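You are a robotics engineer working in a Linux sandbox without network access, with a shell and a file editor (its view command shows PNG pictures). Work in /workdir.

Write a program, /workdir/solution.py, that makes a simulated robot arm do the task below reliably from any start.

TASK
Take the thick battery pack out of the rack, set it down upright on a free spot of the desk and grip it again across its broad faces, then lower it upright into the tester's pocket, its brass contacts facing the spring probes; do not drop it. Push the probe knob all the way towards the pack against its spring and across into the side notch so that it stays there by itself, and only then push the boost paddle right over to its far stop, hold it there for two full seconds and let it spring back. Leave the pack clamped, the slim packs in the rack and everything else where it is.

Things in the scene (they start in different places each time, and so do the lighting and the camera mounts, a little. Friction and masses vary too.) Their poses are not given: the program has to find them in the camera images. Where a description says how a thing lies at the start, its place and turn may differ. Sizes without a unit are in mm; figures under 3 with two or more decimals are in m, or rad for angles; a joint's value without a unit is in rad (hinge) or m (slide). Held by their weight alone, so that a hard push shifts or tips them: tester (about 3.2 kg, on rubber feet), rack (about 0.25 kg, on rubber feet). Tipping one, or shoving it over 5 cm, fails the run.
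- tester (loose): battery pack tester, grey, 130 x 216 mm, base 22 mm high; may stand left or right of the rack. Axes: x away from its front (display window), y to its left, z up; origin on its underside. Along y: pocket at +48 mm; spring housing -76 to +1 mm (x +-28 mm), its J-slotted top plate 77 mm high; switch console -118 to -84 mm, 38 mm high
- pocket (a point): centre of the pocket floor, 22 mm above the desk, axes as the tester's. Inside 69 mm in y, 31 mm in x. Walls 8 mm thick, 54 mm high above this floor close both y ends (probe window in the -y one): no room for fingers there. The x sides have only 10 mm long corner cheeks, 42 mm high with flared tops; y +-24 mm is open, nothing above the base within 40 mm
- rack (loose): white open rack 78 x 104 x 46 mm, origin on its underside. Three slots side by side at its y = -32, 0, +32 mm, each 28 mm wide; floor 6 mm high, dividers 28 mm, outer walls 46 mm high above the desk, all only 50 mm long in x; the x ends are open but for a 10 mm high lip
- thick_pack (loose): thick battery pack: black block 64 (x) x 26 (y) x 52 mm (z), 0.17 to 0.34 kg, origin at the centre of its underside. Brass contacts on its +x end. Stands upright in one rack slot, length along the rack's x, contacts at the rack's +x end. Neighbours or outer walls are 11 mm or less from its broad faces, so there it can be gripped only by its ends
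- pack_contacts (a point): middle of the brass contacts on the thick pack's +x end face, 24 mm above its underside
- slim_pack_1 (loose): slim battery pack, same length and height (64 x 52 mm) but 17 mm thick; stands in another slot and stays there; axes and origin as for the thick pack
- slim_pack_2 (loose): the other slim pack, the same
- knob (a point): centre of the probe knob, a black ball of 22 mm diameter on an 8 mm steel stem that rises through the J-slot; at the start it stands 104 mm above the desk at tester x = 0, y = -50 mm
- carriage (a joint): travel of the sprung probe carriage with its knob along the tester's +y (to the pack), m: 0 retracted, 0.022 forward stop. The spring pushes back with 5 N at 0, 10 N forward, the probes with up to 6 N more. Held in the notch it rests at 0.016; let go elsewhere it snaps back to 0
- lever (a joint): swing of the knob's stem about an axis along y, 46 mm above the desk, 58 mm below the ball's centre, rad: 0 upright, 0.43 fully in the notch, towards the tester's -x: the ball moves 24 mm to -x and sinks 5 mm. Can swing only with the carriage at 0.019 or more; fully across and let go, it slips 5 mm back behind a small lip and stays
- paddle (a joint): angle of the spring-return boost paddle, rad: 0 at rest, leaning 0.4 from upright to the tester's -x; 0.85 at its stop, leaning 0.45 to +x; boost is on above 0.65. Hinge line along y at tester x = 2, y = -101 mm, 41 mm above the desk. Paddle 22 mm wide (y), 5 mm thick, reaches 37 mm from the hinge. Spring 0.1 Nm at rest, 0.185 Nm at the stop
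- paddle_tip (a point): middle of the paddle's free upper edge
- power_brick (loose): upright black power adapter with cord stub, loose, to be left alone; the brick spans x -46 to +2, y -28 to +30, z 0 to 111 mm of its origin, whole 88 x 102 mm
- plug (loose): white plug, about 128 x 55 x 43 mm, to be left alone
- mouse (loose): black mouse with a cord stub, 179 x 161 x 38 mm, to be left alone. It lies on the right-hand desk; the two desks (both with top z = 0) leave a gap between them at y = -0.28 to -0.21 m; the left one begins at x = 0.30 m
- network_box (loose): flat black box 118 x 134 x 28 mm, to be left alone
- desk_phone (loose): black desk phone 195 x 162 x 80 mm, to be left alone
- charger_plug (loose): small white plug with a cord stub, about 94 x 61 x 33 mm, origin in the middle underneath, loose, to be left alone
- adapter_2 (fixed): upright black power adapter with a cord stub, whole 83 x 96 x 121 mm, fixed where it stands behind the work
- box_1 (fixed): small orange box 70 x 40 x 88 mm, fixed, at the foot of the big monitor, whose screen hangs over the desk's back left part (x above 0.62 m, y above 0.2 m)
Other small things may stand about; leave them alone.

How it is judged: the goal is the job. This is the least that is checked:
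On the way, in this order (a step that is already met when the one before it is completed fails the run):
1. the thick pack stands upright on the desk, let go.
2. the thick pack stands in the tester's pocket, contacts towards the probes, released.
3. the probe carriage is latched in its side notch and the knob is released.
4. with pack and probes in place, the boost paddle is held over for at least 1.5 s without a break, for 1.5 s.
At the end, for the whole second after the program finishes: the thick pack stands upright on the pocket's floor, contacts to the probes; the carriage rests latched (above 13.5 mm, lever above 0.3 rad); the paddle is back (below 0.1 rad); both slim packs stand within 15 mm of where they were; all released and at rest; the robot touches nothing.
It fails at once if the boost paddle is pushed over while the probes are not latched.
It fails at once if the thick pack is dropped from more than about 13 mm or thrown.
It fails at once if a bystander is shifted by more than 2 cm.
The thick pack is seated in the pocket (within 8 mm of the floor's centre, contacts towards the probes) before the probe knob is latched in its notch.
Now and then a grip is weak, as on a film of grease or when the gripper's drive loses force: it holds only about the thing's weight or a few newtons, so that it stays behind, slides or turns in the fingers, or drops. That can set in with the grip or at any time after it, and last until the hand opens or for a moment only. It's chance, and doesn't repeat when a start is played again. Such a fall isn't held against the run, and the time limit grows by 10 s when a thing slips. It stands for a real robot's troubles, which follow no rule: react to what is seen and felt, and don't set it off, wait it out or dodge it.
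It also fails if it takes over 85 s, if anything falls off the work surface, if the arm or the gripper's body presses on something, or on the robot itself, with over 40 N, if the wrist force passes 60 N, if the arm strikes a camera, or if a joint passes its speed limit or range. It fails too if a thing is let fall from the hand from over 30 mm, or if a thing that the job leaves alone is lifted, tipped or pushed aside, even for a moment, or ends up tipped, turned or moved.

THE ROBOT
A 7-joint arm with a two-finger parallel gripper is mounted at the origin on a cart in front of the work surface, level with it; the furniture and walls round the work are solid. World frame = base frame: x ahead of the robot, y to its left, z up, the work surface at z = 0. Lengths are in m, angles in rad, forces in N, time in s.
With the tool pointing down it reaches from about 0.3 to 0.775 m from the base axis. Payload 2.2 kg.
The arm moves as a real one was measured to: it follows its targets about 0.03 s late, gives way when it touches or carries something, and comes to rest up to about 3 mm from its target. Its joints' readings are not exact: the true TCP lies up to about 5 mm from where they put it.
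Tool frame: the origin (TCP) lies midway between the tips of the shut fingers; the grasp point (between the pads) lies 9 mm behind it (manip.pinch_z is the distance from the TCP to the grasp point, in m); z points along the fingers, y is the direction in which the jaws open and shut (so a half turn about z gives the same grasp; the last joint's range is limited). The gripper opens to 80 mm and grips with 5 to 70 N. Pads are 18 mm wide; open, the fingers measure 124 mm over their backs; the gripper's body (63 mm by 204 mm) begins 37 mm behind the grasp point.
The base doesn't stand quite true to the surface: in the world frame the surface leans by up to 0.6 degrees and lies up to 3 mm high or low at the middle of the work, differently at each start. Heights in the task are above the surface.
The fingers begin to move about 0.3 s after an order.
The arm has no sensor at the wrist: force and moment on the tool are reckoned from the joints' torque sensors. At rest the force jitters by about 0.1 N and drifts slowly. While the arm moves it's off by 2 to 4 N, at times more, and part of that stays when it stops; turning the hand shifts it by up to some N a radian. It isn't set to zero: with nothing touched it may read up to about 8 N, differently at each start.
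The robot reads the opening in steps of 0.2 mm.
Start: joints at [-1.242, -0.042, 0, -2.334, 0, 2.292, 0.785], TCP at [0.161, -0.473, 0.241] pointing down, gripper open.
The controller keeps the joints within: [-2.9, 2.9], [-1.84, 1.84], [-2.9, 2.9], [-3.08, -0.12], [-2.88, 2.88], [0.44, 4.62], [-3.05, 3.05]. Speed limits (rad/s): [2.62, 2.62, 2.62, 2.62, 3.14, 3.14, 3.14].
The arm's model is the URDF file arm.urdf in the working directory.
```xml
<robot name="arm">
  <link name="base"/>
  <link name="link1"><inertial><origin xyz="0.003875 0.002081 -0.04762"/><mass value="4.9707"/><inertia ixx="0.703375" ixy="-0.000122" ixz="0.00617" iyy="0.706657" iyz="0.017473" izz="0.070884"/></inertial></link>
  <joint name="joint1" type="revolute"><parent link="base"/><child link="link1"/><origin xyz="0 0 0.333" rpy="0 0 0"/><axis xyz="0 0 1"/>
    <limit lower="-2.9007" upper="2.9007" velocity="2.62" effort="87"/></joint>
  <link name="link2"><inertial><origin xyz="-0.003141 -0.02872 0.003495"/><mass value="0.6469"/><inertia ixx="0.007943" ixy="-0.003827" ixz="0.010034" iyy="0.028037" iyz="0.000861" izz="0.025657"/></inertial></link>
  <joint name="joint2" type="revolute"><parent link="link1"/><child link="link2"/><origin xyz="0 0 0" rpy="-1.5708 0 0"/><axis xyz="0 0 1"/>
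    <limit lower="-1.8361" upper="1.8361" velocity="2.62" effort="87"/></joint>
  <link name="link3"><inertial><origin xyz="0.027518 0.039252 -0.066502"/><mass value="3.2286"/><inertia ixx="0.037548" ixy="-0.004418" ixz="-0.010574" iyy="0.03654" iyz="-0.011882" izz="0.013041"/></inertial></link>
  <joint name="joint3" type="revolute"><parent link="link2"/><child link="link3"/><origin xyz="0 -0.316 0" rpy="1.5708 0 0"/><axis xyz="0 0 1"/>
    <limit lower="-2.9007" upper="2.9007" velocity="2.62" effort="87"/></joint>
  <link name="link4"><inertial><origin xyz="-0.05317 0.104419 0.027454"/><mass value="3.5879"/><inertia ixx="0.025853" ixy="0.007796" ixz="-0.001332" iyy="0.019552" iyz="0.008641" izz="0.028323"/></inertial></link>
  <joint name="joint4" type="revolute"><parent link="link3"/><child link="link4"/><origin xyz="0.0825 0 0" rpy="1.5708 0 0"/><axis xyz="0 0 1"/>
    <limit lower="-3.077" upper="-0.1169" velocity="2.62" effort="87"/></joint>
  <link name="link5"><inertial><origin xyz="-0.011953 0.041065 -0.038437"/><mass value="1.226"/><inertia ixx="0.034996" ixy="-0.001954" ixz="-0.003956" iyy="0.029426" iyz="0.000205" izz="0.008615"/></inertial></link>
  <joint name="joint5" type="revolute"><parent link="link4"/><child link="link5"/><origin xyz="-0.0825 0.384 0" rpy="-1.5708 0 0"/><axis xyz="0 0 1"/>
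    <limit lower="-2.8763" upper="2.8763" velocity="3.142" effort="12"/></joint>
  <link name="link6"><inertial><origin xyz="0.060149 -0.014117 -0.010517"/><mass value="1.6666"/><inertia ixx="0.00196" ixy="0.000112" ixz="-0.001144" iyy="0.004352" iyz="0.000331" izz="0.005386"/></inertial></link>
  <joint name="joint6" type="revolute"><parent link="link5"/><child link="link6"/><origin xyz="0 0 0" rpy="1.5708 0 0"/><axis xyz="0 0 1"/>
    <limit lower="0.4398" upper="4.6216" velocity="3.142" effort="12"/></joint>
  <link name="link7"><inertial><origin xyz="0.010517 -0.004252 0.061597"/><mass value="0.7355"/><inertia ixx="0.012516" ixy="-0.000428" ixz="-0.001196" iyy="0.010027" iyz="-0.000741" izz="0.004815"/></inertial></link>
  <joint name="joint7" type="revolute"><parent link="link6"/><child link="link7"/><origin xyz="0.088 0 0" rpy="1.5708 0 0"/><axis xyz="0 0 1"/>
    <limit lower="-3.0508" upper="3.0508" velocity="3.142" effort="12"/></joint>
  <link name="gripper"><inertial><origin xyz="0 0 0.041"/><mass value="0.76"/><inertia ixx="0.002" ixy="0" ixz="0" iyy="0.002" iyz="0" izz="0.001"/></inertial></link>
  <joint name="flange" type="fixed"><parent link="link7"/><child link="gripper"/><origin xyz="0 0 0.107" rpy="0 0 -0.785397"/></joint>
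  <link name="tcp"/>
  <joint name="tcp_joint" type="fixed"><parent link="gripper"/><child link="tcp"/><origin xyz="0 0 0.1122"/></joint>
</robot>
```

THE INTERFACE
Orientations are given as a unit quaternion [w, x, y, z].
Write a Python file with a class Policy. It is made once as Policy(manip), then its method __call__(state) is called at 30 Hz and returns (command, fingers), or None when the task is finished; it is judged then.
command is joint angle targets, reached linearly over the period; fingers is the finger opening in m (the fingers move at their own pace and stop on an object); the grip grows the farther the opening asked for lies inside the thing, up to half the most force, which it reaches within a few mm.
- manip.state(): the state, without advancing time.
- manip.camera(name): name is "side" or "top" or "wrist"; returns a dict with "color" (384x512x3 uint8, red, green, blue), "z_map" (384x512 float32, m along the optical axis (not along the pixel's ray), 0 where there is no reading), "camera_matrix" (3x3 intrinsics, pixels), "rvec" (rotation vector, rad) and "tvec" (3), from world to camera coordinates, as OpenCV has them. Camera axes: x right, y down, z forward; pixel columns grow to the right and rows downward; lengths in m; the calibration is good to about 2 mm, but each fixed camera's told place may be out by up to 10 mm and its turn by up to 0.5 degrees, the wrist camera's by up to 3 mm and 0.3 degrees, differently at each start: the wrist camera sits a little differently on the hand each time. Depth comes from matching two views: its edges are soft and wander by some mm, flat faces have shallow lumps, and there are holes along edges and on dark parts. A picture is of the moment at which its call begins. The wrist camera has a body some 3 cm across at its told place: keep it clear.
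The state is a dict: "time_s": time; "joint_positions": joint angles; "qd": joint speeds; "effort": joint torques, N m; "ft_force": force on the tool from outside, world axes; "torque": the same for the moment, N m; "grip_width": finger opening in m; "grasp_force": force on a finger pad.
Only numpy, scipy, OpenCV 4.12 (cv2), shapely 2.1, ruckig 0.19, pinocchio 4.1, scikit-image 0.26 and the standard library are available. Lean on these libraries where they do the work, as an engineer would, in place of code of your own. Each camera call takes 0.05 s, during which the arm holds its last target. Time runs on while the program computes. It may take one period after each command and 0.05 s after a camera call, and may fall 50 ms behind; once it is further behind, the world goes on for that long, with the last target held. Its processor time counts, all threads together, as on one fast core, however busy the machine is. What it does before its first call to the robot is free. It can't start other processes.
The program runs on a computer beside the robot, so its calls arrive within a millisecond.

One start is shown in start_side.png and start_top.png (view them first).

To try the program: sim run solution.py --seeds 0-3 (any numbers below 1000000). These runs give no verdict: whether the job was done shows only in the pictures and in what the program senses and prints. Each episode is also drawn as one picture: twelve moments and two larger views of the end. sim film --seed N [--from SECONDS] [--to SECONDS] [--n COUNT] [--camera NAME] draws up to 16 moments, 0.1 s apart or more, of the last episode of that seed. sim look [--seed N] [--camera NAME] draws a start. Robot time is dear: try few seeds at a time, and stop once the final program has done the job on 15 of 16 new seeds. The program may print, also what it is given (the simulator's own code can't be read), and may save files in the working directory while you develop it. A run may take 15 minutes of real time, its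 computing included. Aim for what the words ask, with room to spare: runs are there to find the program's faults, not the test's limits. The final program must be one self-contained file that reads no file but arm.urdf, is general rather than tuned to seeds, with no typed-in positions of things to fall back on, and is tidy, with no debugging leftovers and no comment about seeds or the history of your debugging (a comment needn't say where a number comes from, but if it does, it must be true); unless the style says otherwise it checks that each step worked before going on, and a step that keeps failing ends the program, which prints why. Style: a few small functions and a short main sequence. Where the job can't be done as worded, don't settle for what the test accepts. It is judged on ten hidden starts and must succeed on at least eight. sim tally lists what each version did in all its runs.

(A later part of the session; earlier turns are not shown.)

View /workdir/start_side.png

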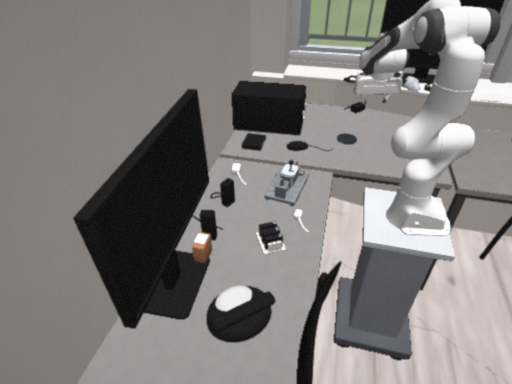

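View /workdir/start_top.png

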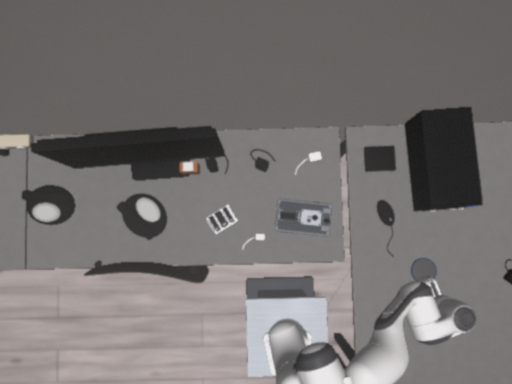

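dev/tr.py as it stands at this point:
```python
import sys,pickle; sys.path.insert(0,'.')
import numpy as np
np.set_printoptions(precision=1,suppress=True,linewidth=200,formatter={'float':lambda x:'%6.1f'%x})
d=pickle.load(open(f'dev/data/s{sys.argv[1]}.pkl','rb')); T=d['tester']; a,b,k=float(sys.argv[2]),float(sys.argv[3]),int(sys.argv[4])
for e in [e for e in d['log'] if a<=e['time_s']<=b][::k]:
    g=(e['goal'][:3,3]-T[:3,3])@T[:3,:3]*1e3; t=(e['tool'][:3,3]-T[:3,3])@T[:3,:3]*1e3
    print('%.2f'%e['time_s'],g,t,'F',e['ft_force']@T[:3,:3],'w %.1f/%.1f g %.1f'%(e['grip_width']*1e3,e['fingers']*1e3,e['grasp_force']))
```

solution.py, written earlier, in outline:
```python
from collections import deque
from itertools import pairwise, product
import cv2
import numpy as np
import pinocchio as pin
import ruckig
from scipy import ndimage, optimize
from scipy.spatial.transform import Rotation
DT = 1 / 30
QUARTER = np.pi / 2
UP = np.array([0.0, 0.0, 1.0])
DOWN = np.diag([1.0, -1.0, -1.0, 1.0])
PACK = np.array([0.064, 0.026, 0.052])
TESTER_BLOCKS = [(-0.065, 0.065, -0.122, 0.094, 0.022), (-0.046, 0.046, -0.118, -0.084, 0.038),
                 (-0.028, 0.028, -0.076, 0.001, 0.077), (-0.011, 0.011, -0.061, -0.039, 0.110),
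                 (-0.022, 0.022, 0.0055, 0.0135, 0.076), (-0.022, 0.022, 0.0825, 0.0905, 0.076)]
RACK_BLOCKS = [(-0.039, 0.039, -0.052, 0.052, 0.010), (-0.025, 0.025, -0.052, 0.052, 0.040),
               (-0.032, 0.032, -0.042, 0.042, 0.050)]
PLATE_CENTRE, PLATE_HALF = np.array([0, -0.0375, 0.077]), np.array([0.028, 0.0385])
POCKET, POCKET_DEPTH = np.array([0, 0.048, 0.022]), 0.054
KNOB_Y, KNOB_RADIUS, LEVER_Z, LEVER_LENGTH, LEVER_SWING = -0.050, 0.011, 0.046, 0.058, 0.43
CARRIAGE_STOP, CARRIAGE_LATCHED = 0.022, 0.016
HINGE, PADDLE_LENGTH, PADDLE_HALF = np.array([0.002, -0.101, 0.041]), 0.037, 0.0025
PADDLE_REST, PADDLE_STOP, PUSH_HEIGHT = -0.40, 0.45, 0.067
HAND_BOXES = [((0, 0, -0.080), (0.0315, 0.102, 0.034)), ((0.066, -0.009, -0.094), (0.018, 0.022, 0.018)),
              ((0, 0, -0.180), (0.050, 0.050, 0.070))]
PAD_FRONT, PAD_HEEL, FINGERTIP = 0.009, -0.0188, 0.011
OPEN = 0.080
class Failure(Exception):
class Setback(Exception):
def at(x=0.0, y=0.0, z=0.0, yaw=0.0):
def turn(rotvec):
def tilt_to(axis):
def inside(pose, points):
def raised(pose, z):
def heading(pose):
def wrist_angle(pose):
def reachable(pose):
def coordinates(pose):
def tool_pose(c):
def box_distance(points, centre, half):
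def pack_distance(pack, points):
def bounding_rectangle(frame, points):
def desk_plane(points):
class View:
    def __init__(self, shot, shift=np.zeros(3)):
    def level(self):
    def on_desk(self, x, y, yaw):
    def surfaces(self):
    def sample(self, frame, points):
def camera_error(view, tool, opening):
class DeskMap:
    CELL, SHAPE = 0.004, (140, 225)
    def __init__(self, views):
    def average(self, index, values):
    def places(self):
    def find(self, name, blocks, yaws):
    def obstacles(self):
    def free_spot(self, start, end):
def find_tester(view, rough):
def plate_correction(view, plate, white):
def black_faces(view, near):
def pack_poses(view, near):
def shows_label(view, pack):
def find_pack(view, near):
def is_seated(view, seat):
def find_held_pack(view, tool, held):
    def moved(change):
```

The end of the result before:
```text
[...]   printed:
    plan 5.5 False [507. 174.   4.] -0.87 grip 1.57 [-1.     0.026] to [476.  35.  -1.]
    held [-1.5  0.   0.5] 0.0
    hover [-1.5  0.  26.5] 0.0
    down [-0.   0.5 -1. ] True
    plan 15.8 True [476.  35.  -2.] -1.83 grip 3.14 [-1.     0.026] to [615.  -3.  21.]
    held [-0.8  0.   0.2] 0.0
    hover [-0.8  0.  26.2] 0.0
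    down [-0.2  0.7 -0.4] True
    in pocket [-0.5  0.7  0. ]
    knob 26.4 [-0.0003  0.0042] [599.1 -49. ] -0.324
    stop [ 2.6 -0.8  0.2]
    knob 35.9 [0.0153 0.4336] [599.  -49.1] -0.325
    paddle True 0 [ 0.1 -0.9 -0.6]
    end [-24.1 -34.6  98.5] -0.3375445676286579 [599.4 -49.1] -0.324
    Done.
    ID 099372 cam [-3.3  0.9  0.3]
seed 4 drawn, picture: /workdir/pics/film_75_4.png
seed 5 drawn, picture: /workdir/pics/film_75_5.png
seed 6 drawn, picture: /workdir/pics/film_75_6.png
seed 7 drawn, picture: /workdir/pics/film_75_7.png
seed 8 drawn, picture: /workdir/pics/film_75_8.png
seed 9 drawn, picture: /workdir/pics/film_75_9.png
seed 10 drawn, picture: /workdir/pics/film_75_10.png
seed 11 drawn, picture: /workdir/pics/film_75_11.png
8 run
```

```bash
cd /workdir; cat > dev/t6.py <<'E'
import sys,pickle,time; sys.path.insert(0,'.')
from solution import *
np.set_printoptions(precision=2,suppress=True,linewidth=160)
ims=[]
for s,i in ((4,8),(5,8),(9,8),(6,8),(4,10),(4,9)):
    d=pickle.load(open(f'dev/data/s{s}.pkl','rb')); c=[c for c in d['shots'] if c['name']=='wrist'][i]
    e=min(d['log'],key=lambda e:abs(e['time_s']-c['state']['time_s'])); T=e['tool']; v=View(c,-T[:3,:3]@d['err']).level()
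    seat=c['tester']@at(*POCKET,-QUARTER)
    print(s,v.sample(seat,np.array([[(x,0,.052) for x in np.arange(-.034,.034,.002)]])).astype(int), v.desk_grey)
    ims.append(c['color'][...,::-1])
cv2.imwrite('/tmp/a.png',np.vstack([np.hstack(ims[:3]),np.hstack(ims[3:])]))
E
python dev/t6.py; python dev/tr.py 10 8 12 2; python dev/tr.py 4 8.5 12 3
```

View /tmp/a.png

```text
4 [[ 57  57 105 160 161 162 164 118  53  51  55  57  54  56  58  55  55  55  56  57  57  58  61  63  61  64  64  66  66  67  67  70  55  42]] 145.0
8.02 [ 112.7  490.1   39.9] [ 112.2  489.8   44.1] F [   4.9    1.5    2.7] w 80.0/80.0 g 0.0
8.08 [ 112.7  490.1   35.2] [ 112.4  490.0   40.3] F [   4.8    1.3    3.2] w 80.0/80.0 g 0.0
8.15 [ 112.8  490.1   32.1] [ 112.4  490.0   36.0] F [   5.4    2.5    3.0] w 80.0/80.0 g 0.0
8.22 [ 112.8  490.1   30.9] [ 112.5  489.9   31.7] F [   4.7    1.7    2.1] w 80.0/80.0 g 0.0
8.28 [ 112.8  490.1   30.8] [ 112.8  490.0   29.4] F [   5.4    2.0    2.2] w 80.0/80.0 g 0.0
8.35 [ 112.8  490.1   30.8] [ 113.2  490.2   29.6] F [   5.4    1.6    3.1] w 80.0/56.0 g 0.0
8.42 [ 112.8  490.1   30.8] [ 114.0  490.7   30.7] F [   5.9    2.2    3.4] w 80.0/56.0 g 0.0
8.48 [ 112.8  490.1   30.8] [ 114.1  490.8   31.1] F [   5.9    2.2    3.6] w 80.0/56.0 g 0.0
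8.55 [ 112.8  490.1   30.8] [ 113.9  490.7   31.0] F [   5.6    2.1    3.3] w 80.0/56.0 g 0.0
8.62 [ 112.8  490.1   30.8] [ 114.0  490.7   31.0] F [   5.5    2.0    3.5] w 80.0/56.0 g 0.0
8.68 [ 112.8  490.1   30.8] [ 113.9  490.7   31.0] F [   5.3    2.1    3.3] w 76.5/56.0 g 0.0
8.75 [ 112.8  490.1   30.8] [ 113.9  490.7   31.0] F [   5.4    2.1    3.3] w 70.8/56.0 g 0.0
8.82 [ 112.8  490.1   30.8] [ 113.9  490.7   31.0] F [   4.3    1.5    2.9] w 64.2/56.0 g 0.1
8.88 [ 112.8  490.1   31.0] [ 113.9  490.7   31.0] F [   5.4    2.1    3.0] w 63.7/56.0 g 35.0
8.95 [ 112.8  490.1   32.2] [ 113.9  490.7   31.0] F [   5.5    2.1    3.1] w 63.7/56.0 g 35.0
9.02 [ 112.7  490.1   34.8] [ 113.9  490.7   31.1] F [   5.8    1.7    1.4] w 64.0/56.0 g 26.2
9.08 [ 112.7  490.1   38.1] [ 113.8  490.7   32.6] F [   5.3    1.2    1.7] w 64.0/56.0 g 8.4
9.15 [ 112.7  490.2   41.0] [ 113.8  490.7   36.5] F [   4.8    0.9    1.4] w 64.0/56.0 g 7.9
9.22 [ 112.6  490.2   42.5] [ 113.6  490.8   41.4] F [   5.8    0.5    1.3] w 64.0/56.0 g 7.8
9.28 [ 112.6  490.2   42.8] [ 113.4  490.7   44.8] F [   5.5    1.2    1.1] w 64.0/56.0 g 7.8
9.35 [ 112.6  490.2   42.8] [ 113.0  490.4   45.1] F [   6.0    1.0    1.2] w 64.0/56.0 g 7.8
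9.47 [ 112.6  490.2   42.8] [ 112.2  489.8   43.6] F [   5.9    1.0    1.0] w 64.0/56.0 g 7.8
9.53 [ 112.7  490.3   42.8] [ 112.2  489.8   43.4] F [   6.2    1.1    1.0] w 64.0/56.0 g 7.8
9.60 [ 112.7  490.4   42.8] [ 112.2  489.8   43.4] F [   5.9    1.0    1.0] w 64.0/56.0 g 7.8
9.67 [ 112.8  490.6   42.8] [ 112.0  489.8   43.2] F [   6.0    1.0    1.5] w 64.0/56.0 g 7.8
9.73 [ 112.8  490.7   42.8] [ 111.9  489.8   42.8] F [   5.8    0.9    1.7] w 64.0/56.0 g 7.8
9.80 [ 112.9  490.8   42.8] [ 111.9  490.2   42.5] F [   5.5    0.6    1.8] w 64.0/56.0 g 7.8
9.87 [ 112.9  490.9   42.8] [ 111.8  490.8   42.3] F [   4.7    1.2    1.9] w 64.0/56.0 g 7.8
9.93 [ 112.9  490.9   42.8] [ 111.9  491.2   42.2] F [   4.0    1.5    2.1] w 64.0/56.0 g 7.8
10.00 [ 112.9  490.9   42.6] [ 112.0  491.1   42.2] F [   3.8    1.8    1.9] w 64.0/56.0 g 7.8
10.07 [ 112.9  490.9   41.7] [ 112.1  490.9   42.2] F [   3.8    2.0    2.4] w 64.0/56.0 g 7.8
10.13 [ 112.9  490.8   40.5] [ 111.9  490.9   41.8] F [   4.1    1.8    2.5] w 64.0/56.0 g 7.8
10.20 [ 112.9  490.8   39.3] [ 111.9  490.7   41.0] F [   4.3    1.9    2.5] w 64.0/56.0 g 7.8
10.27 [ 112.9  490.8   38.1] [ 111.9  490.6   39.6] F [   4.6    1.7    2.5] w 64.0/56.0 g 7.8
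10.33 [ 112.9  490.8   36.9] [ 112.0  490.6   38.0] F [   4.7    1.8    2.5] w 64.0/56.0 g 7.8
10.40 [ 113.0  490.8   35.7] [ 112.0  490.6   36.6] F [   4.5    2.8    2.8] w 64.0/56.0 g 7.8
10.47 [ 113.0  490.8   35.3] [ 112.1  490.6   35.5] F [   4.3    2.6    2.3] w 64.0/56.0 g 7.8
10.53 [ 113.0  490.8   35.3] [ 112.1  490.6   34.9] F [   4.3    2.7    1.9] w 64.0/80.0 g 7.8
10.60 [ 113.0  490.8   35.3] [ 112.1  490.6   34.8] F [   4.2    2.6    1.6] w 64.0/80.0 g 7.8
10.67 [ 113.0  490.8   35.3] [ 112.1  490.6   34.8] F [   4.1    2.6    1.5] w 64.0/80.0 g 7.8
10.73 [ 113.0  490.8   35.3] [ 112.1  490.6   34.8] F [   4.2    2.5    1.5] w 64.0/80.0 g 7.8
10.80 [ 113.0  490.8   35.3] [ 112.1  490.6   34.8] F [   4.2    2.4    1.6] w 64.0/80.0 g 7.8
10.87 [ 113.0  490.8   35.3] [ 112.1  490.6   34.8] F [   4.5    2.6    1.5] w 65.2/80.0 g 0.0
10.93 [ 113.0  490.8   35.3] [ 112.1  490.6   34.8] F [   4.4    2.5    1.6] w 70.1/80.0 g 0.0
11.00 [ 113.0  490.8   35.3] [ 112.1  490.6   34.8] F [   4.3    2.7    1.6] w 76.3/80.0 g 0.0
11.07 [ 113.0  490.8   35.4] [ 112.1  490.6   34.8] F [   4.3    2.5    1.5] w 79.2/80.0 g 0.0
11.13 [ 112.9  490.8   36.6] [ 112.2  490.6   34.9] F [   4.3    2.6    1.5] w 79.7/80.0 g 0.0
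11.20 [ 112.9  490.8   39.9] [ 112.7  490.9   35.4] F [   4.6    2.5    0.9] w 80.0/80.0 g 0.0
11.27 [ 112.8  490.9   45.5] [ 113.6  491.3   37.4] F [   4.2    2.3    0.3] w 80.0/80.0 g 0.0
11.33 [ 112.7  491.0   52.5] [ 114.3  491.6   42.5] F [   5.2    1.8    0.3] w 80.0/80.0 g 0.0
11.40 [ 112.6  491.0   60.0] [ 114.3  491.7   50.8] F [   5.4    1.8    0.7] w 80.0/80.0 g 0.0
11.47 [ 112.5  491.1   66.7] [ 114.0  491.7   60.5] F [   5.8    0.7    2.5] w 80.0/80.0 g 0.0
11.53 [ 112.5  491.2   71.7] [ 113.4  491.6   69.1] F [   6.0    1.2    3.1] w 80.0/80.0 g 0.0
11.60 [ 112.4  491.2   74.4] [ 112.8  491.4   74.5] F [   5.9    1.2    3.4] w 80.0/80.0 g 0.0
11.67 [ 112.4  491.2   75.2] [ 112.2  491.2   75.9] F [   5.7    1.5    3.5] w 80.0/80.0 g 0.0
11.73 [ 112.4  491.2   75.2] [ 111.5  490.7   75.0] F [   5.7    0.9    2.4] w 80.0/80.0 g 0.0
11.80 [ 112.4  491.2   75.4] [ 111.2  490.5   74.1] F [   5.6    1.3    1.8] w 80.0/80.0 g 0.0
11.87 [ 112.4  491.2   76.6] [ 111.6  490.7   74.2] F [   5.6    1.3    2.6] w 80.0/80.0 g 0.0
11.93 [ 112.4  491.2   79.8] [ 112.1  491.0   74.9] F [   5.3    1.7    1.7] w 80.0/80.0 g 0.0
12.00 [ 112.3  491.3   84.5] [ 112.8  491.4   77.2] F [   6.1    1.5    1.3] w 80.0/80.0 g 0.0
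8.50 [-221.9  316.6   35.1] [-221.4  317.4   29.9] F [   4.0    5.6   -5.5] w 63.7/56.0 g 35.0
8.60 [-221.9  316.6   39.6] [-221.4  317.3   34.3] F [   4.4    4.7   -5.2] w 63.7/56.0 g 35.0
8.70 [-221.9  316.6   41.3] [-221.7  317.0   40.9] F [   4.7    4.1   -3.1] w 63.7/56.0 g 35.0
8.80 [-221.9  316.6   41.4] [-222.2  316.5   42.8] F [   4.4    5.2   -3.4] w 63.7/56.0 g 35.0
9.01 [-222.0  316.6   42.8] [-222.9  316.3   41.4] F [   3.8    3.8   -3.5] w 63.7/56.0 g 35.0
9.11 [-222.0  316.6   48.8] [-222.5  316.5   42.1] F [   4.3    3.1   -4.1] w 63.7/56.0 g 35.0
9.21 [-222.2  316.6   60.9] [-221.4  317.3   48.7] F [   3.5    4.6   -3.6] w 63.7/56.0 g 35.0
9.31 [-222.4  316.6   76.2] [-221.3  317.4   64.1] F [   3.0    3.0   -3.3] w 63.7/56.0 g 35.0
9.41 [-222.5  316.5   91.3] [-221.7  317.4   82.6] F [   2.7    4.5   -1.6] w 64.0/56.0 g 18.9
9.51 [-222.1  315.9  102.5] [-222.1  316.9   97.3] F [   3.2    4.1   -0.8] w 63.7/56.0 g 35.0
9.61 [-219.4  313.4  107.5] [-221.8  315.8  105.7] F [   3.7    3.7   -1.4] w 63.7/56.0 g 35.0
9.71 [-212.9  307.3  108.5] [-218.2  312.1  107.5] F [   3.4    4.1   -2.5] w 63.7/56.0 g 35.0
9.81 [-202.6  297.6  108.6] [-209.7  304.0  106.1] F [   4.5    3.7   -2.9] w 63.7/56.0 g 35.0
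9.91 [-189.9  285.6  108.8] [-196.5  292.7  105.9] F [   2.9    4.4   -2.8] w 63.7/56.0 g 35.0
10.01 [-176.4  272.8  109.0] [-182.4  279.3  106.7] F [   3.1    2.8   -3.8] w 63.7/56.0 g 35.0
10.11 [-162.7  259.9  109.1] [-168.9  266.0  107.3] F [   4.1    1.6   -3.3] w 63.7/56.0 g 35.0
10.21 [-149.1  247.1  109.3] [-155.7  253.4  107.1] F [   3.9    3.1   -2.1] w 63.7/56.0 g 35.0
10.31 [-135.5  234.3  109.5] [-142.2  240.6  107.1] F [   3.7    0.8   -2.2] w 63.7/56.0 g 35.0
10.41 [-122.0  221.5  109.6] [-128.5  227.6  107.4] F [   2.5   -0.8   -2.1] w 63.7/56.0 g 35.0
10.51 [-109.2  209.5  109.8] [-115.1  214.8  107.7] F [   3.3    0.4   -2.1] w 63.7/56.0 g 35.0
10.61 [ -98.9  199.7  109.9] [-103.0  203.2  107.8] F [   2.7    0.7   -2.3] w 63.7/56.0 g 35.0
10.71 [ -92.5  193.7  109.1] [ -94.0  194.2  107.9] F [   3.3   -0.8   -3.7] w 63.7/56.0 g 35.0
10.81 [ -89.6  191.1  104.2] [ -89.7  189.6  107.6] F [   2.8   -1.6   -2.2] w 63.7/56.0 g 35.0
10.91 [ -88.9  190.5   93.2] [ -89.5  189.2  102.6] F [   2.0    0.1   -0.4] w 63.7/56.0 g 35.0
11.01 [ -88.7  190.4   78.9] [ -90.7  189.8   88.5] F [   2.4    0.1   -1.6] w 63.7/56.0 g 35.0
11.11 [ -88.5  190.4   64.8] [ -90.9  189.1   70.6] F [   2.5   -0.7   -3.2] w 63.7/56.0 g 35.0
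11.21 [ -88.4  190.5   54.2] [ -90.2  188.9   56.4] F [   2.5   -0.6   -2.4] w 63.7/56.0 g 35.0
11.31 [ -88.3  190.5   49.7] [ -89.6  189.4   48.4] F [   1.8   -0.1   -3.3] w 63.7/56.0 g 35.0
11.41 [ -88.3  190.5   49.0] [ -88.8  190.0   47.1] F [   1.4    0.0   -2.1] w 63.7/56.0 g 35.0
11.56 [ -88.3  190.5   49.2] [ -87.9  190.9   48.4] F [   1.8    0.1   -1.8] w 63.7/56.0 g 35.0
11.66 [ -88.2  190.5   50.6] [ -88.0  190.7   48.5] F [   1.9    0.4   -2.6] w 63.7/56.0 g 35.0
11.76 [ -88.1  190.6   51.3] [ -87.8  190.8   50.0] F [   2.5    0.3   -2.4] w 63.7/56.0 g 35.0
11.86 [ -88.1  190.6   51.3] [ -87.8  190.8   51.7] F [   3.0    0.4   -1.8] w 63.7/56.0 g 35.0
11.96 [ -88.1  190.6   51.3] [ -88.0  190.6   51.7] F [   2.8    0.4   -2.3] w 63.7/56.0 g 35.0
Traceback (most recent call last):
  File "/workdir/dev/t6.py", line 6, in <module>
    d=pickle.load(open(f'dev/data/s{s}.pkl','rb')); c=[c for c in d['shots'] if c['name']=='wrist'][i]
                  ~~~~^^^^^^^^^^^^^^^^^^^^^^^^^^^
FileNotFoundError: [Errno 2] No such file or directory: 'dev/data/s5.pkl'
```

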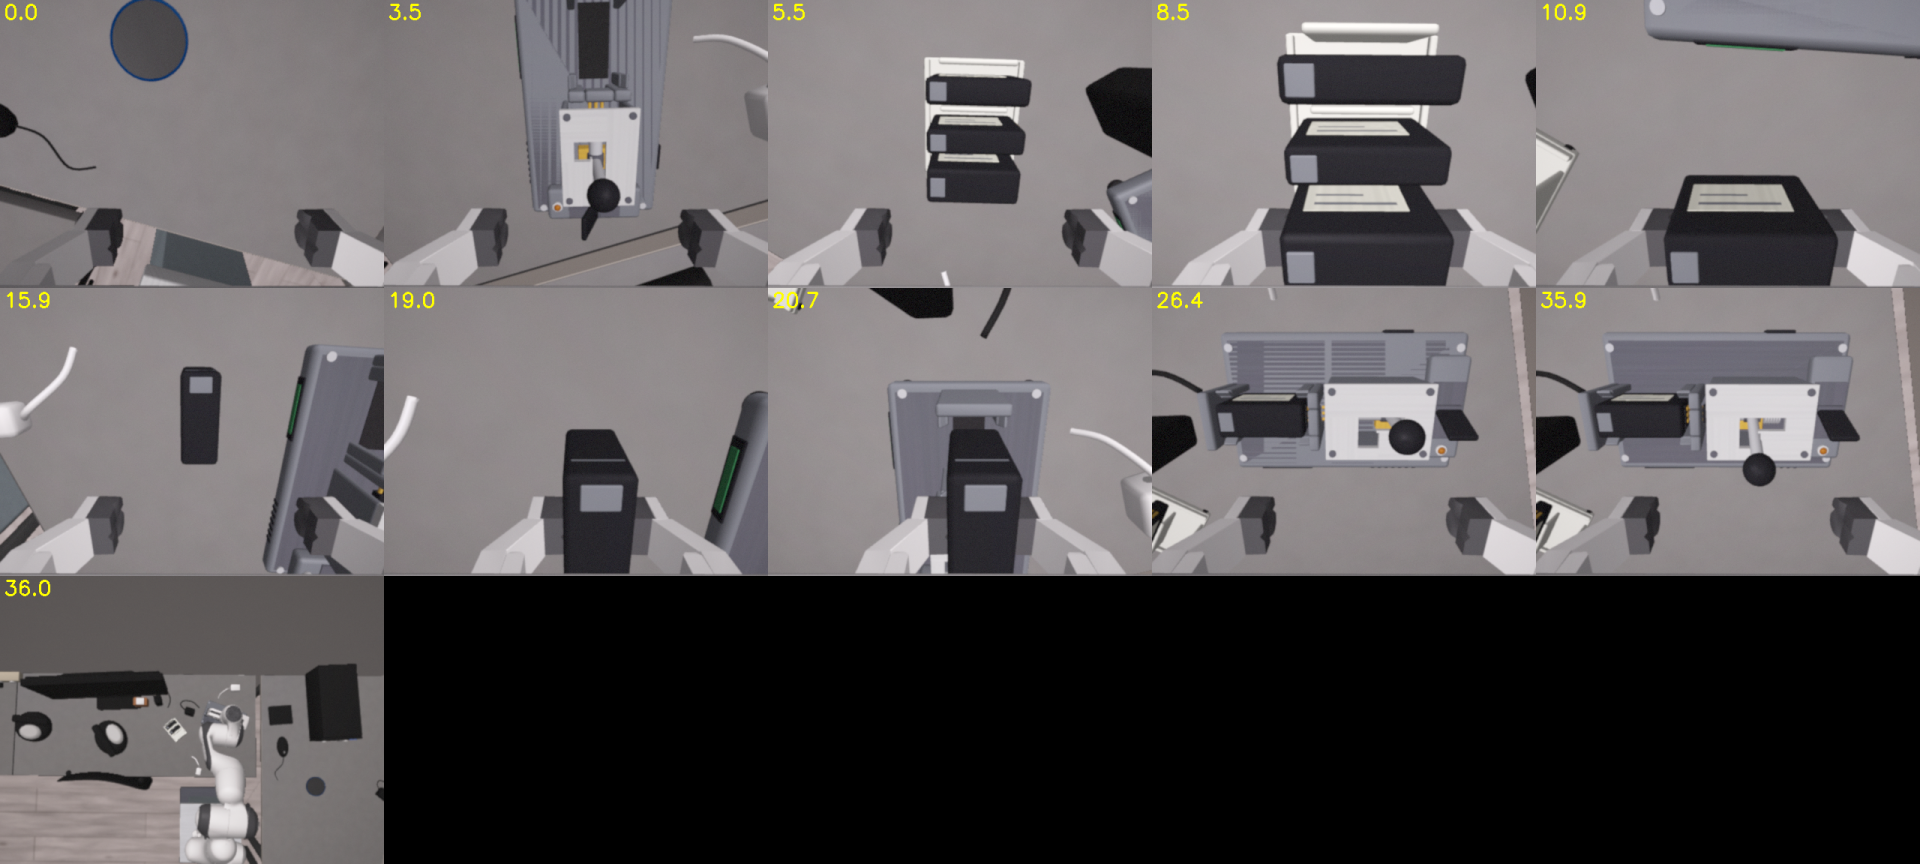

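```bash
cd /workdir; sed -i 's/(5,8),/(4,12),/' dev/t6.py; sed -i 's/^    ims.append/    x,y,z=(inside(seat,v.points[v.valid])-PACK*UP).T; print([(lambda t:(len(t),np.median(t)))(z[(abs(x-e)<.006)\&(abs(y)<.008)\&(z>-.02)]) for e in (-.02,.02)],shows_label(v,seat),is_seated(v,seat))\n    ims.append/' dev/t6.py; python dev/t6.py; sed -i 's/>93/>84.5/' dev/wrap.py
```

View /tmp/a.png

```text
4 [[ 57  57 105 160 161 162 164 118  53  51  55  57  54  56  58  55  55  55  56  57  57  58  61  63  61  64  64  66  66  67  67  70  55  42]] 145.0
[(649, np.float64(0.0008714644607010838)), (1975, np.float64(0.1218232294250993))] True False
4 [[ 58  58  93 157 157 158 160 123  53  50  53  51  52  54  54  55  55  54  54  56  58  58  57  59  60  59  62  64  63  65  66  65  54  40]] 141.0
[(647, np.float64(0.0005189517296399979)), (1972, np.float64(0.12188919866187668))] True False
9 [[ 86  81 100 176 176 177 177 146  62  64  62  61  61  60  60  58  59  58  60  60  62  62  63  63  63  65  66  70  71  73  74  76  70  61]] 150.0
[(653, np.float64(3.869626913045876e-06)), (906, np.float64(3.8666325959252346e-06))] True True
6 [[ 63  63  86 155 158 159 161 131  48  44  46  45  47  50  45  46  49  49  50  51  49  50  53  53  52  55  54  55  55  58  60  58  44  25]] 139.0
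[(684, np.float64(0.0007906150520823989)), (653, np.float64(0.00013069406128698308))] True True
4 [[ 46  40  88  37  40  51  60 127 173 173 172 171 172 111  62  61  59  58  60  60  57  57  57  57  57  58  59  57  68 123 130 132 133 114]] 158.0
[(4325, np.float64(0.014753587813612475)), (0, np.float64(nan))] False False
4 [[ 70  67  54 166 171 172 172 174  65  66  65  70  65  64  63  62  64  64  62  63  60  60  59  61  62  60  60  60  60  61  62  63  53  70]] 145.0
[(1306, np.float64(0.00048404393743218393)), (1468, np.float64(-7.657411273100448e-05))] True True
numpy/_core/fromnumeric.py:3860: RuntimeWarning: Mean of empty slice.
  return _methods._mean(a, axis=axis, dtype=dtype,
numpy/_core/_methods.py:144: RuntimeWarning: invalid value encountered in scalar divide
  ret = ret.dtype.type(ret / rcount)
```

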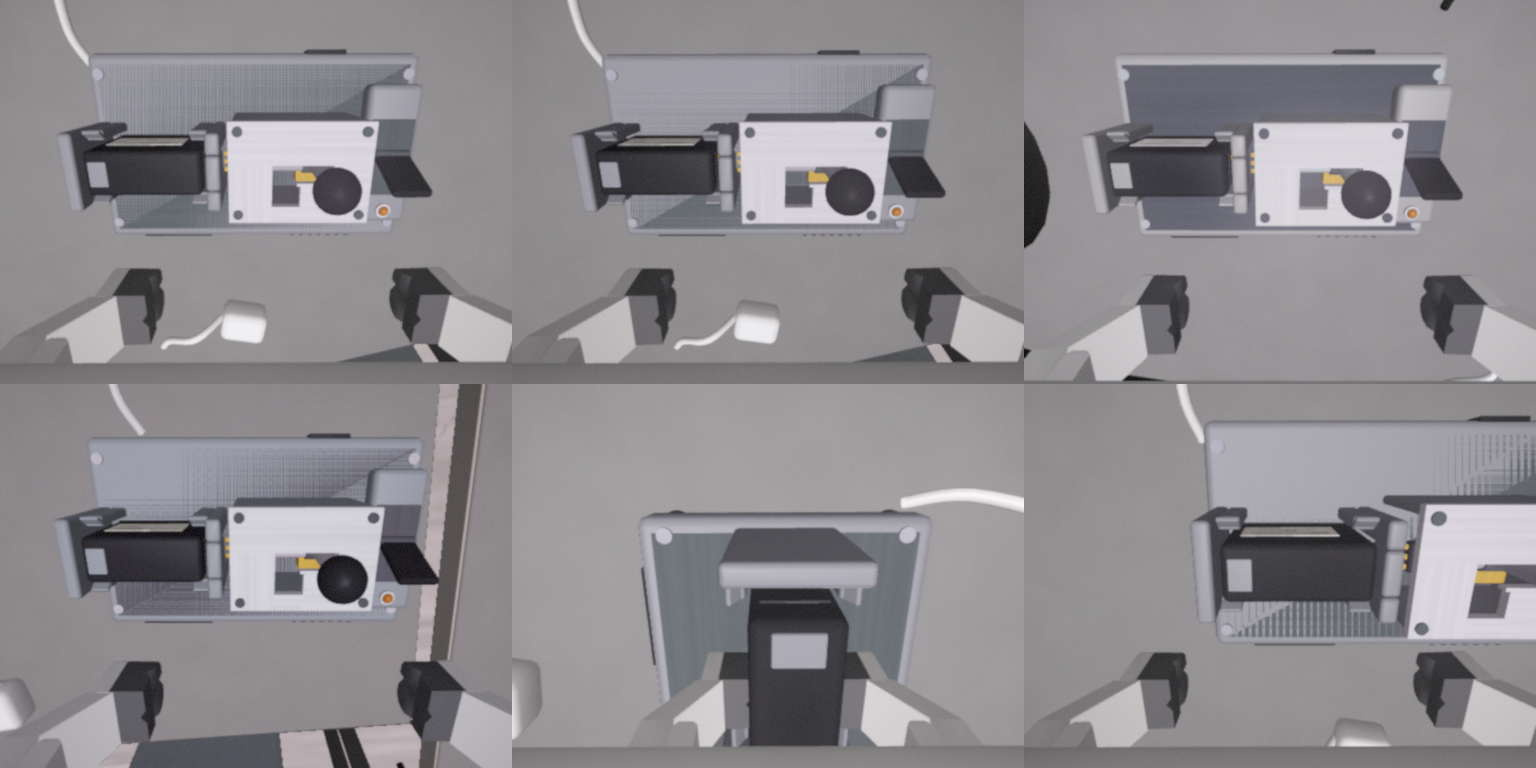

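```bash
cd /workdir; python dev/tr.py 6 40.6 42.6 2;  python dev/tr.py 10 47.9 49.6 2; python dev/tr.py 9 43.2 45.2 2
```

```text
40.62 [  -3.4 -100.7   66.5] [  -8.0 -101.5   68.4] F [ -12.5   -4.1    4.6] w 0.5/0.0 g 2.9
40.68 [  -1.7 -100.7   66.5] [  -6.4 -101.5   68.2] F [ -12.4   -4.5    4.2] w 0.5/0.0 g 3.0
40.75 [  -0.1 -100.7   66.5] [  -4.9 -101.5   68.0] F [ -12.5   -4.8    3.1] w 0.5/0.0 g 3.0
40.82 [   0.8 -100.7   66.5] [  -3.4 -101.5   67.7] F [ -12.3   -4.4    2.1] w 0.5/0.0 g 3.1
40.88 [   1.2 -100.7   66.5] [  -2.4 -101.5   67.4] F [ -12.4   -4.2    1.8] w 0.5/0.0 g 3.1
40.95 [   1.9 -100.7   66.5] [  -2.0 -101.5   67.4] F [ -12.8   -4.6    1.7] w 0.5/0.0 g 3.1
41.02 [   2.6 -100.7   66.5] [  -1.8 -101.5   67.4] F [ -13.1   -4.4    1.3] w 0.5/0.0 g 3.1
41.08 [   3.2 -100.7   66.5] [  -1.5 -101.5   67.3] F [ -13.5   -4.4    0.8] w 0.5/0.0 g 3.1
41.15 [   3.9 -100.7   66.5] [  -0.9 -101.5   67.1] F [ -13.4   -4.7    0.7] w 0.5/0.0 g 3.1
41.22 [   4.6 -100.7   66.5] [  -0.3 -101.4   66.9] F [ -14.5   -5.2    1.9] w 0.5/0.0 g 4.3
41.28 [   5.2 -100.7   66.5] [  -0.3 -101.4   67.0] F [ -14.9   -5.3    1.7] w 0.5/0.0 g 4.2
41.35 [   5.6 -100.7   66.5] [  -0.2 -101.5   67.0] F [ -15.9   -5.1    1.9] w 0.5/0.0 g 4.6
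41.42 [   5.6 -100.7   66.5] [  -0.2 -101.5   67.0] F [ -16.1   -5.0    2.3] w 0.5/0.0 g 4.8
41.48 [   5.6 -100.7   66.5] [  -0.2 -101.5   67.0] F [ -16.1   -5.1    2.2] w 0.5/0.0 g 4.8
41.55 [   5.6 -100.7   66.5] [  -0.2 -101.4   67.0] F [ -16.2   -5.1    2.4] w 0.5/0.0 g 4.8
41.62 [   5.6 -100.7   66.5] [  -0.2 -101.5   67.0] F [ -16.2   -5.3    2.3] w 0.5/0.0 g 4.8
41.68 [   5.6 -100.7   66.5] [  -0.1 -101.4   67.0] F [ -16.2   -5.3    2.4] w 0.5/0.0 g 4.8
41.75 [   5.6 -100.7   66.5] [  -0.2 -101.5   67.0] F [ -16.1   -5.2    2.2] w 0.5/0.0 g 4.8
41.82 [   5.6 -100.7   66.5] [  -0.2 -101.5   67.0] F [ -15.9   -5.0    2.2] w 0.5/0.0 g 4.8
41.88 [   5.6 -100.7   66.5] [  -0.2 -101.5   67.0] F [ -16.1   -5.1    2.3] w 0.5/0.0 g 4.8
41.95 [   5.6 -100.7   66.5] [  -0.1 -101.5   67.0] F [ -16.0   -5.0    2.3] w 0.5/0.0 g 4.8
42.02 [   5.6 -100.7   66.5] [  -0.2 -101.5   67.0] F [ -16.2   -5.1    2.3] w 0.5/0.0 g 4.8
42.08 [   5.6 -100.7   66.5] [  -0.2 -101.5   67.0] F [ -16.2   -5.1    2.3] w 0.5/0.0 g 4.8
42.15 [   5.6 -100.7   66.5] [  -0.2 -101.5   67.0] F [ -16.0   -5.0    2.3] w 0.5/0.0 g 4.8
42.22 [   5.6 -100.7   66.5] [  -0.2 -101.5   67.0] F [ -16.1   -5.0    2.3] w 0.5/0.0 g 4.8
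42.28 [   5.6 -100.7   66.5] [  -0.2 -101.5   67.0] F [ -16.1   -5.0    2.2] w 0.5/0.0 g 4.8
42.35 [   5.6 -100.7   66.5] [  -0.2 -101.5   67.0] F [ -16.2   -5.2    2.2] w 0.5/0.0 g 4.8
42.42 [   5.6 -100.7   66.5] [  -0.2 -101.4   67.0] F [ -16.2   -5.1    2.1] w 0.5/0.0 g 4.8
42.48 [   5.6 -100.7   66.5] [  -0.1 -101.5   67.0] F [ -16.2   -5.2    2.1] w 0.5/0.0 g 4.8
42.55 [   5.6 -100.7   66.5] [  -0.2 -101.4   67.0] F [ -16.2   -5.0    2.3] w 0.5/0.0 g 4.8
47.92 [   1.1 -100.8   66.5] [  -2.7 -101.4   67.7] F [  -1.1    2.2    5.3] w 0.5/0.0 g 3.1
47.98 [   1.7 -100.8   66.5] [  -2.0 -101.4   67.5] F [  -1.2    2.3    5.0] w 0.5/0.0 g 3.1
48.05 [   2.3 -100.8   66.5] [  -1.9 -101.4   67.5] F [  -1.5    2.2    4.3] w 0.5/0.0 g 3.1
48.12 [   3.0 -100.8   66.5] [  -1.7 -101.4   67.4] F [  -1.8    1.8    3.9] w 0.5/0.0 g 3.1
48.18 [   3.7 -100.8   66.5] [  -1.2 -101.4   67.3] F [  -1.6    1.9    3.0] w 0.5/0.0 g 3.1
48.25 [   4.3 -100.8   66.5] [  -0.5 -101.4   67.1] F [  -1.9    2.4    3.8] w 0.5/0.0 g 3.1
48.32 [   5.0 -100.8   66.5] [  -0.3 -101.4   67.0] F [  -3.8    2.6    5.4] w 0.5/0.0 g 4.3
48.38 [   5.7 -100.8   66.5] [  -0.2 -101.4   67.1] F [  -4.3    2.7    4.7] w 0.5/0.0 g 4.2
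48.45 [   5.7 -100.8   66.5] [  -0.1 -101.4   67.1] F [  -5.3    3.0    5.6] w 0.5/0.0 g 4.9
48.52 [   5.7 -100.8   66.5] [  -0.1 -101.4   67.1] F [  -5.1    2.7    5.1] w 0.5/0.0 g 4.8
48.58 [   5.7 -100.8   66.5] [  -0.1 -101.4   67.1] F [  -5.2    2.8    5.0] w 0.5/0.0 g 4.8
48.65 [   5.7 -100.8   66.5] [  -0.1 -101.4   67.1] F [  -5.0    2.8    4.9] w 0.5/0.0 g 4.8
48.72 [   5.7 -100.8   66.5] [  -0.1 -101.4   67.1] F [  -5.2    2.7    4.9] w 0.5/0.0 g 4.8
48.78 [   5.7 -100.8   66.5] [  -0.1 -101.4   67.1] F [  -5.3    2.8    5.2] w 0.5/0.0 g 4.8
48.85 [   5.7 -100.8   66.5] [  -0.1 -101.4   67.1] F [  -5.2    2.8    5.2] w 0.5/0.0 g 4.8
48.92 [   5.7 -100.8   66.5] [  -0.1 -101.4   67.1] F [  -5.1    2.8    5.1] w 0.5/0.0 g 4.8
48.98 [   5.7 -100.8   66.5] [  -0.1 -101.4   67.1] F [  -5.2    2.8    5.0] w 0.5/0.0 g 4.8
49.05 [   5.7 -100.8   66.5] [  -0.1 -101.4   67.1] F [  -5.3    2.8    5.1] w 0.5/0.0 g 4.8
49.12 [   5.7 -100.8   66.5] [  -0.1 -101.4   67.1] F [  -5.2    2.7    5.1] w 0.5/0.0 g 4.8
49.18 [   5.7 -100.8   66.5] [  -0.1 -101.4   67.1] F [  -5.1    2.8    4.9] w 0.5/0.0 g 4.8
49.25 [   5.7 -100.8   66.5] [  -0.1 -101.4   67.1] F [  -5.1    2.7    4.9] w 0.5/0.0 g 4.8
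49.32 [   5.7 -100.8   66.5] [  -0.1 -101.4   67.1] F [  -5.2    2.8    5.0] w 0.5/0.0 g 4.8
49.38 [   5.7 -100.8   66.5] [  -0.1 -101.4   67.1] F [  -5.2    2.7    5.1] w 0.5/0.0 g 4.8
49.45 [   5.7 -100.8   66.5] [  -0.1 -101.4   67.1] F [  -5.2    2.8    5.0] w 0.5/0.0 g 4.8
49.52 [   5.7 -100.8   66.5] [  -0.2 -101.4   67.1] F [  -5.2    2.8    5.1] w 0.5/0.0 g 4.8
49.58 [   5.7 -100.8   66.5] [  -0.2 -101.4   67.1] F [  -5.1    2.7    5.1] w 0.5/0.0 g 4.8
43.22 [   0.5 -101.2   66.9] [  -2.0 -101.2   68.2] F [ -10.4    2.5   -1.1] w 0.5/0.0 g 2.6
43.28 [   1.2 -101.2   66.9] [  -1.6 -101.2   68.1] F [ -10.7    2.6   -1.3] w 0.5/0.0 g 2.6
43.35 [   1.9 -101.2   66.9] [  -1.4 -101.2   68.1] F [ -10.9    2.7   -1.4] w 0.5/0.0 g 2.6
43.42 [   2.5 -101.2   66.9] [  -1.1 -101.2   68.1] F [ -11.2    2.7   -1.5] w 0.5/0.0 g 2.6
43.48 [   3.2 -101.2   66.9] [  -0.5 -101.2   67.9] F [ -11.0    2.5   -2.0] w 0.5/0.0 g 2.7
43.55 [   3.9 -101.2   66.9] [   0.2 -101.2   67.7] F [ -11.3    2.3   -2.6] w 0.5/0.0 g 2.7
43.62 [   4.5 -101.2   66.9] [   0.8 -101.2   67.6] F [ -11.1    2.1   -2.8] w 0.5/0.0 g 2.7
43.68 [   5.2 -101.2   66.9] [   1.3 -101.2   67.4] F [ -11.1    2.2   -2.9] w 0.5/0.0 g 2.7
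43.75 [   5.9 -101.2   66.9] [   1.8 -101.2   67.3] F [ -11.3    2.4   -3.0] w 0.5/0.0 g 2.7
43.82 [   6.5 -101.2   66.9] [   2.2 -101.2   67.1] F [ -13.5    2.0   -1.3] w 0.5/0.0 g 4.0
43.88 [   7.2 -101.2   66.9] [   2.3 -101.2   67.1] F [ -14.4    2.2   -1.6] w 0.5/0.0 g 4.2
43.95 [   7.2 -101.2   66.9] [   2.3 -101.2   67.2] F [ -14.8    2.2   -1.9] w 0.5/0.0 g 4.4
44.02 [   7.2 -101.2   66.9] [   2.3 -101.2   67.2] F [ -14.9    2.1   -1.9] w 0.5/0.0 g 4.4
44.08 [   7.2 -101.2   66.9] [   2.3 -101.2   67.2] F [ -14.9    2.0   -1.8] w 0.5/0.0 g 4.4
44.15 [   7.2 -101.2   66.9] [   2.3 -101.2   67.2] F [ -14.8    2.1   -1.9] w 0.5/0.0 g 4.4
44.22 [   7.2 -101.2   66.9] [   2.3 -101.2   67.2] F [ -14.6    2.2   -1.8] w 0.5/0.0 g 4.4
44.28 [   7.2 -101.2   66.9] [   2.3 -101.2   67.2] F [ -14.8    2.0   -1.9] w 0.5/0.0 g 4.4
44.35 [   7.2 -101.2   66.9] [   2.3 -101.2   67.2] F [ -14.7    2.1   -1.8] w 0.5/0.0 g 4.4
44.42 [   7.2 -101.2   66.9] [   2.3 -101.2   67.2] F [ -14.8    2.0   -1.8] w 0.5/0.0 g 4.4
44.48 [   7.2 -101.2   66.9] [   2.3 -101.2   67.2] F [ -14.8    2.1   -1.8] w 0.5/0.0 g 4.4
44.55 [   7.2 -101.2   66.9] [   2.3 -101.2   67.2] F [ -14.7    2.0   -1.7] w 0.5/0.0 g 4.4
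44.62 [   7.2 -101.2   66.9] [   2.3 -101.2   67.2] F [ -14.8    2.1   -1.8] w 0.5/0.0 g 4.4
44.68 [   7.2 -101.2   66.9] [   2.3 -101.2   67.2] F [ -14.7    2.1   -1.9] w 0.5/0.0 g 4.4
44.75 [   7.2 -101.2   66.9] [   2.3 -101.2   67.2] F [ -14.7    2.1   -2.0] w 0.5/0.0 g 4.4
44.82 [   7.2 -101.2   66.9] [   2.3 -101.2   67.2] F [ -14.8    1.9   -2.0] w 0.5/0.0 g 4.4
44.88 [   7.2 -101.2   66.9] [   2.3 -101.2   67.2] F [ -14.8    2.1   -1.9] w 0.5/0.0 g 4.4
44.95 [   7.2 -101.2   66.9] [   2.3 -101.2   67.2] F [ -14.8    1.9   -1.8] w 0.5/0.0 g 4.4
45.02 [   7.2 -101.2   66.9] [   2.3 -101.2   67.2] F [ -14.6    2.1   -1.9] w 0.5/0.0 g 4.4
45.08 [   7.2 -101.2   66.9] [   2.3 -101.2   67.2] F [ -14.7    2.0   -1.9] w 0.5/0.0 g 4.4
45.15 [   7.2 -101.2   66.9] [   2.3 -101.2   67.2] F [ -14.7    2.1   -1.7] w 0.5/0.0 g 4.4
```

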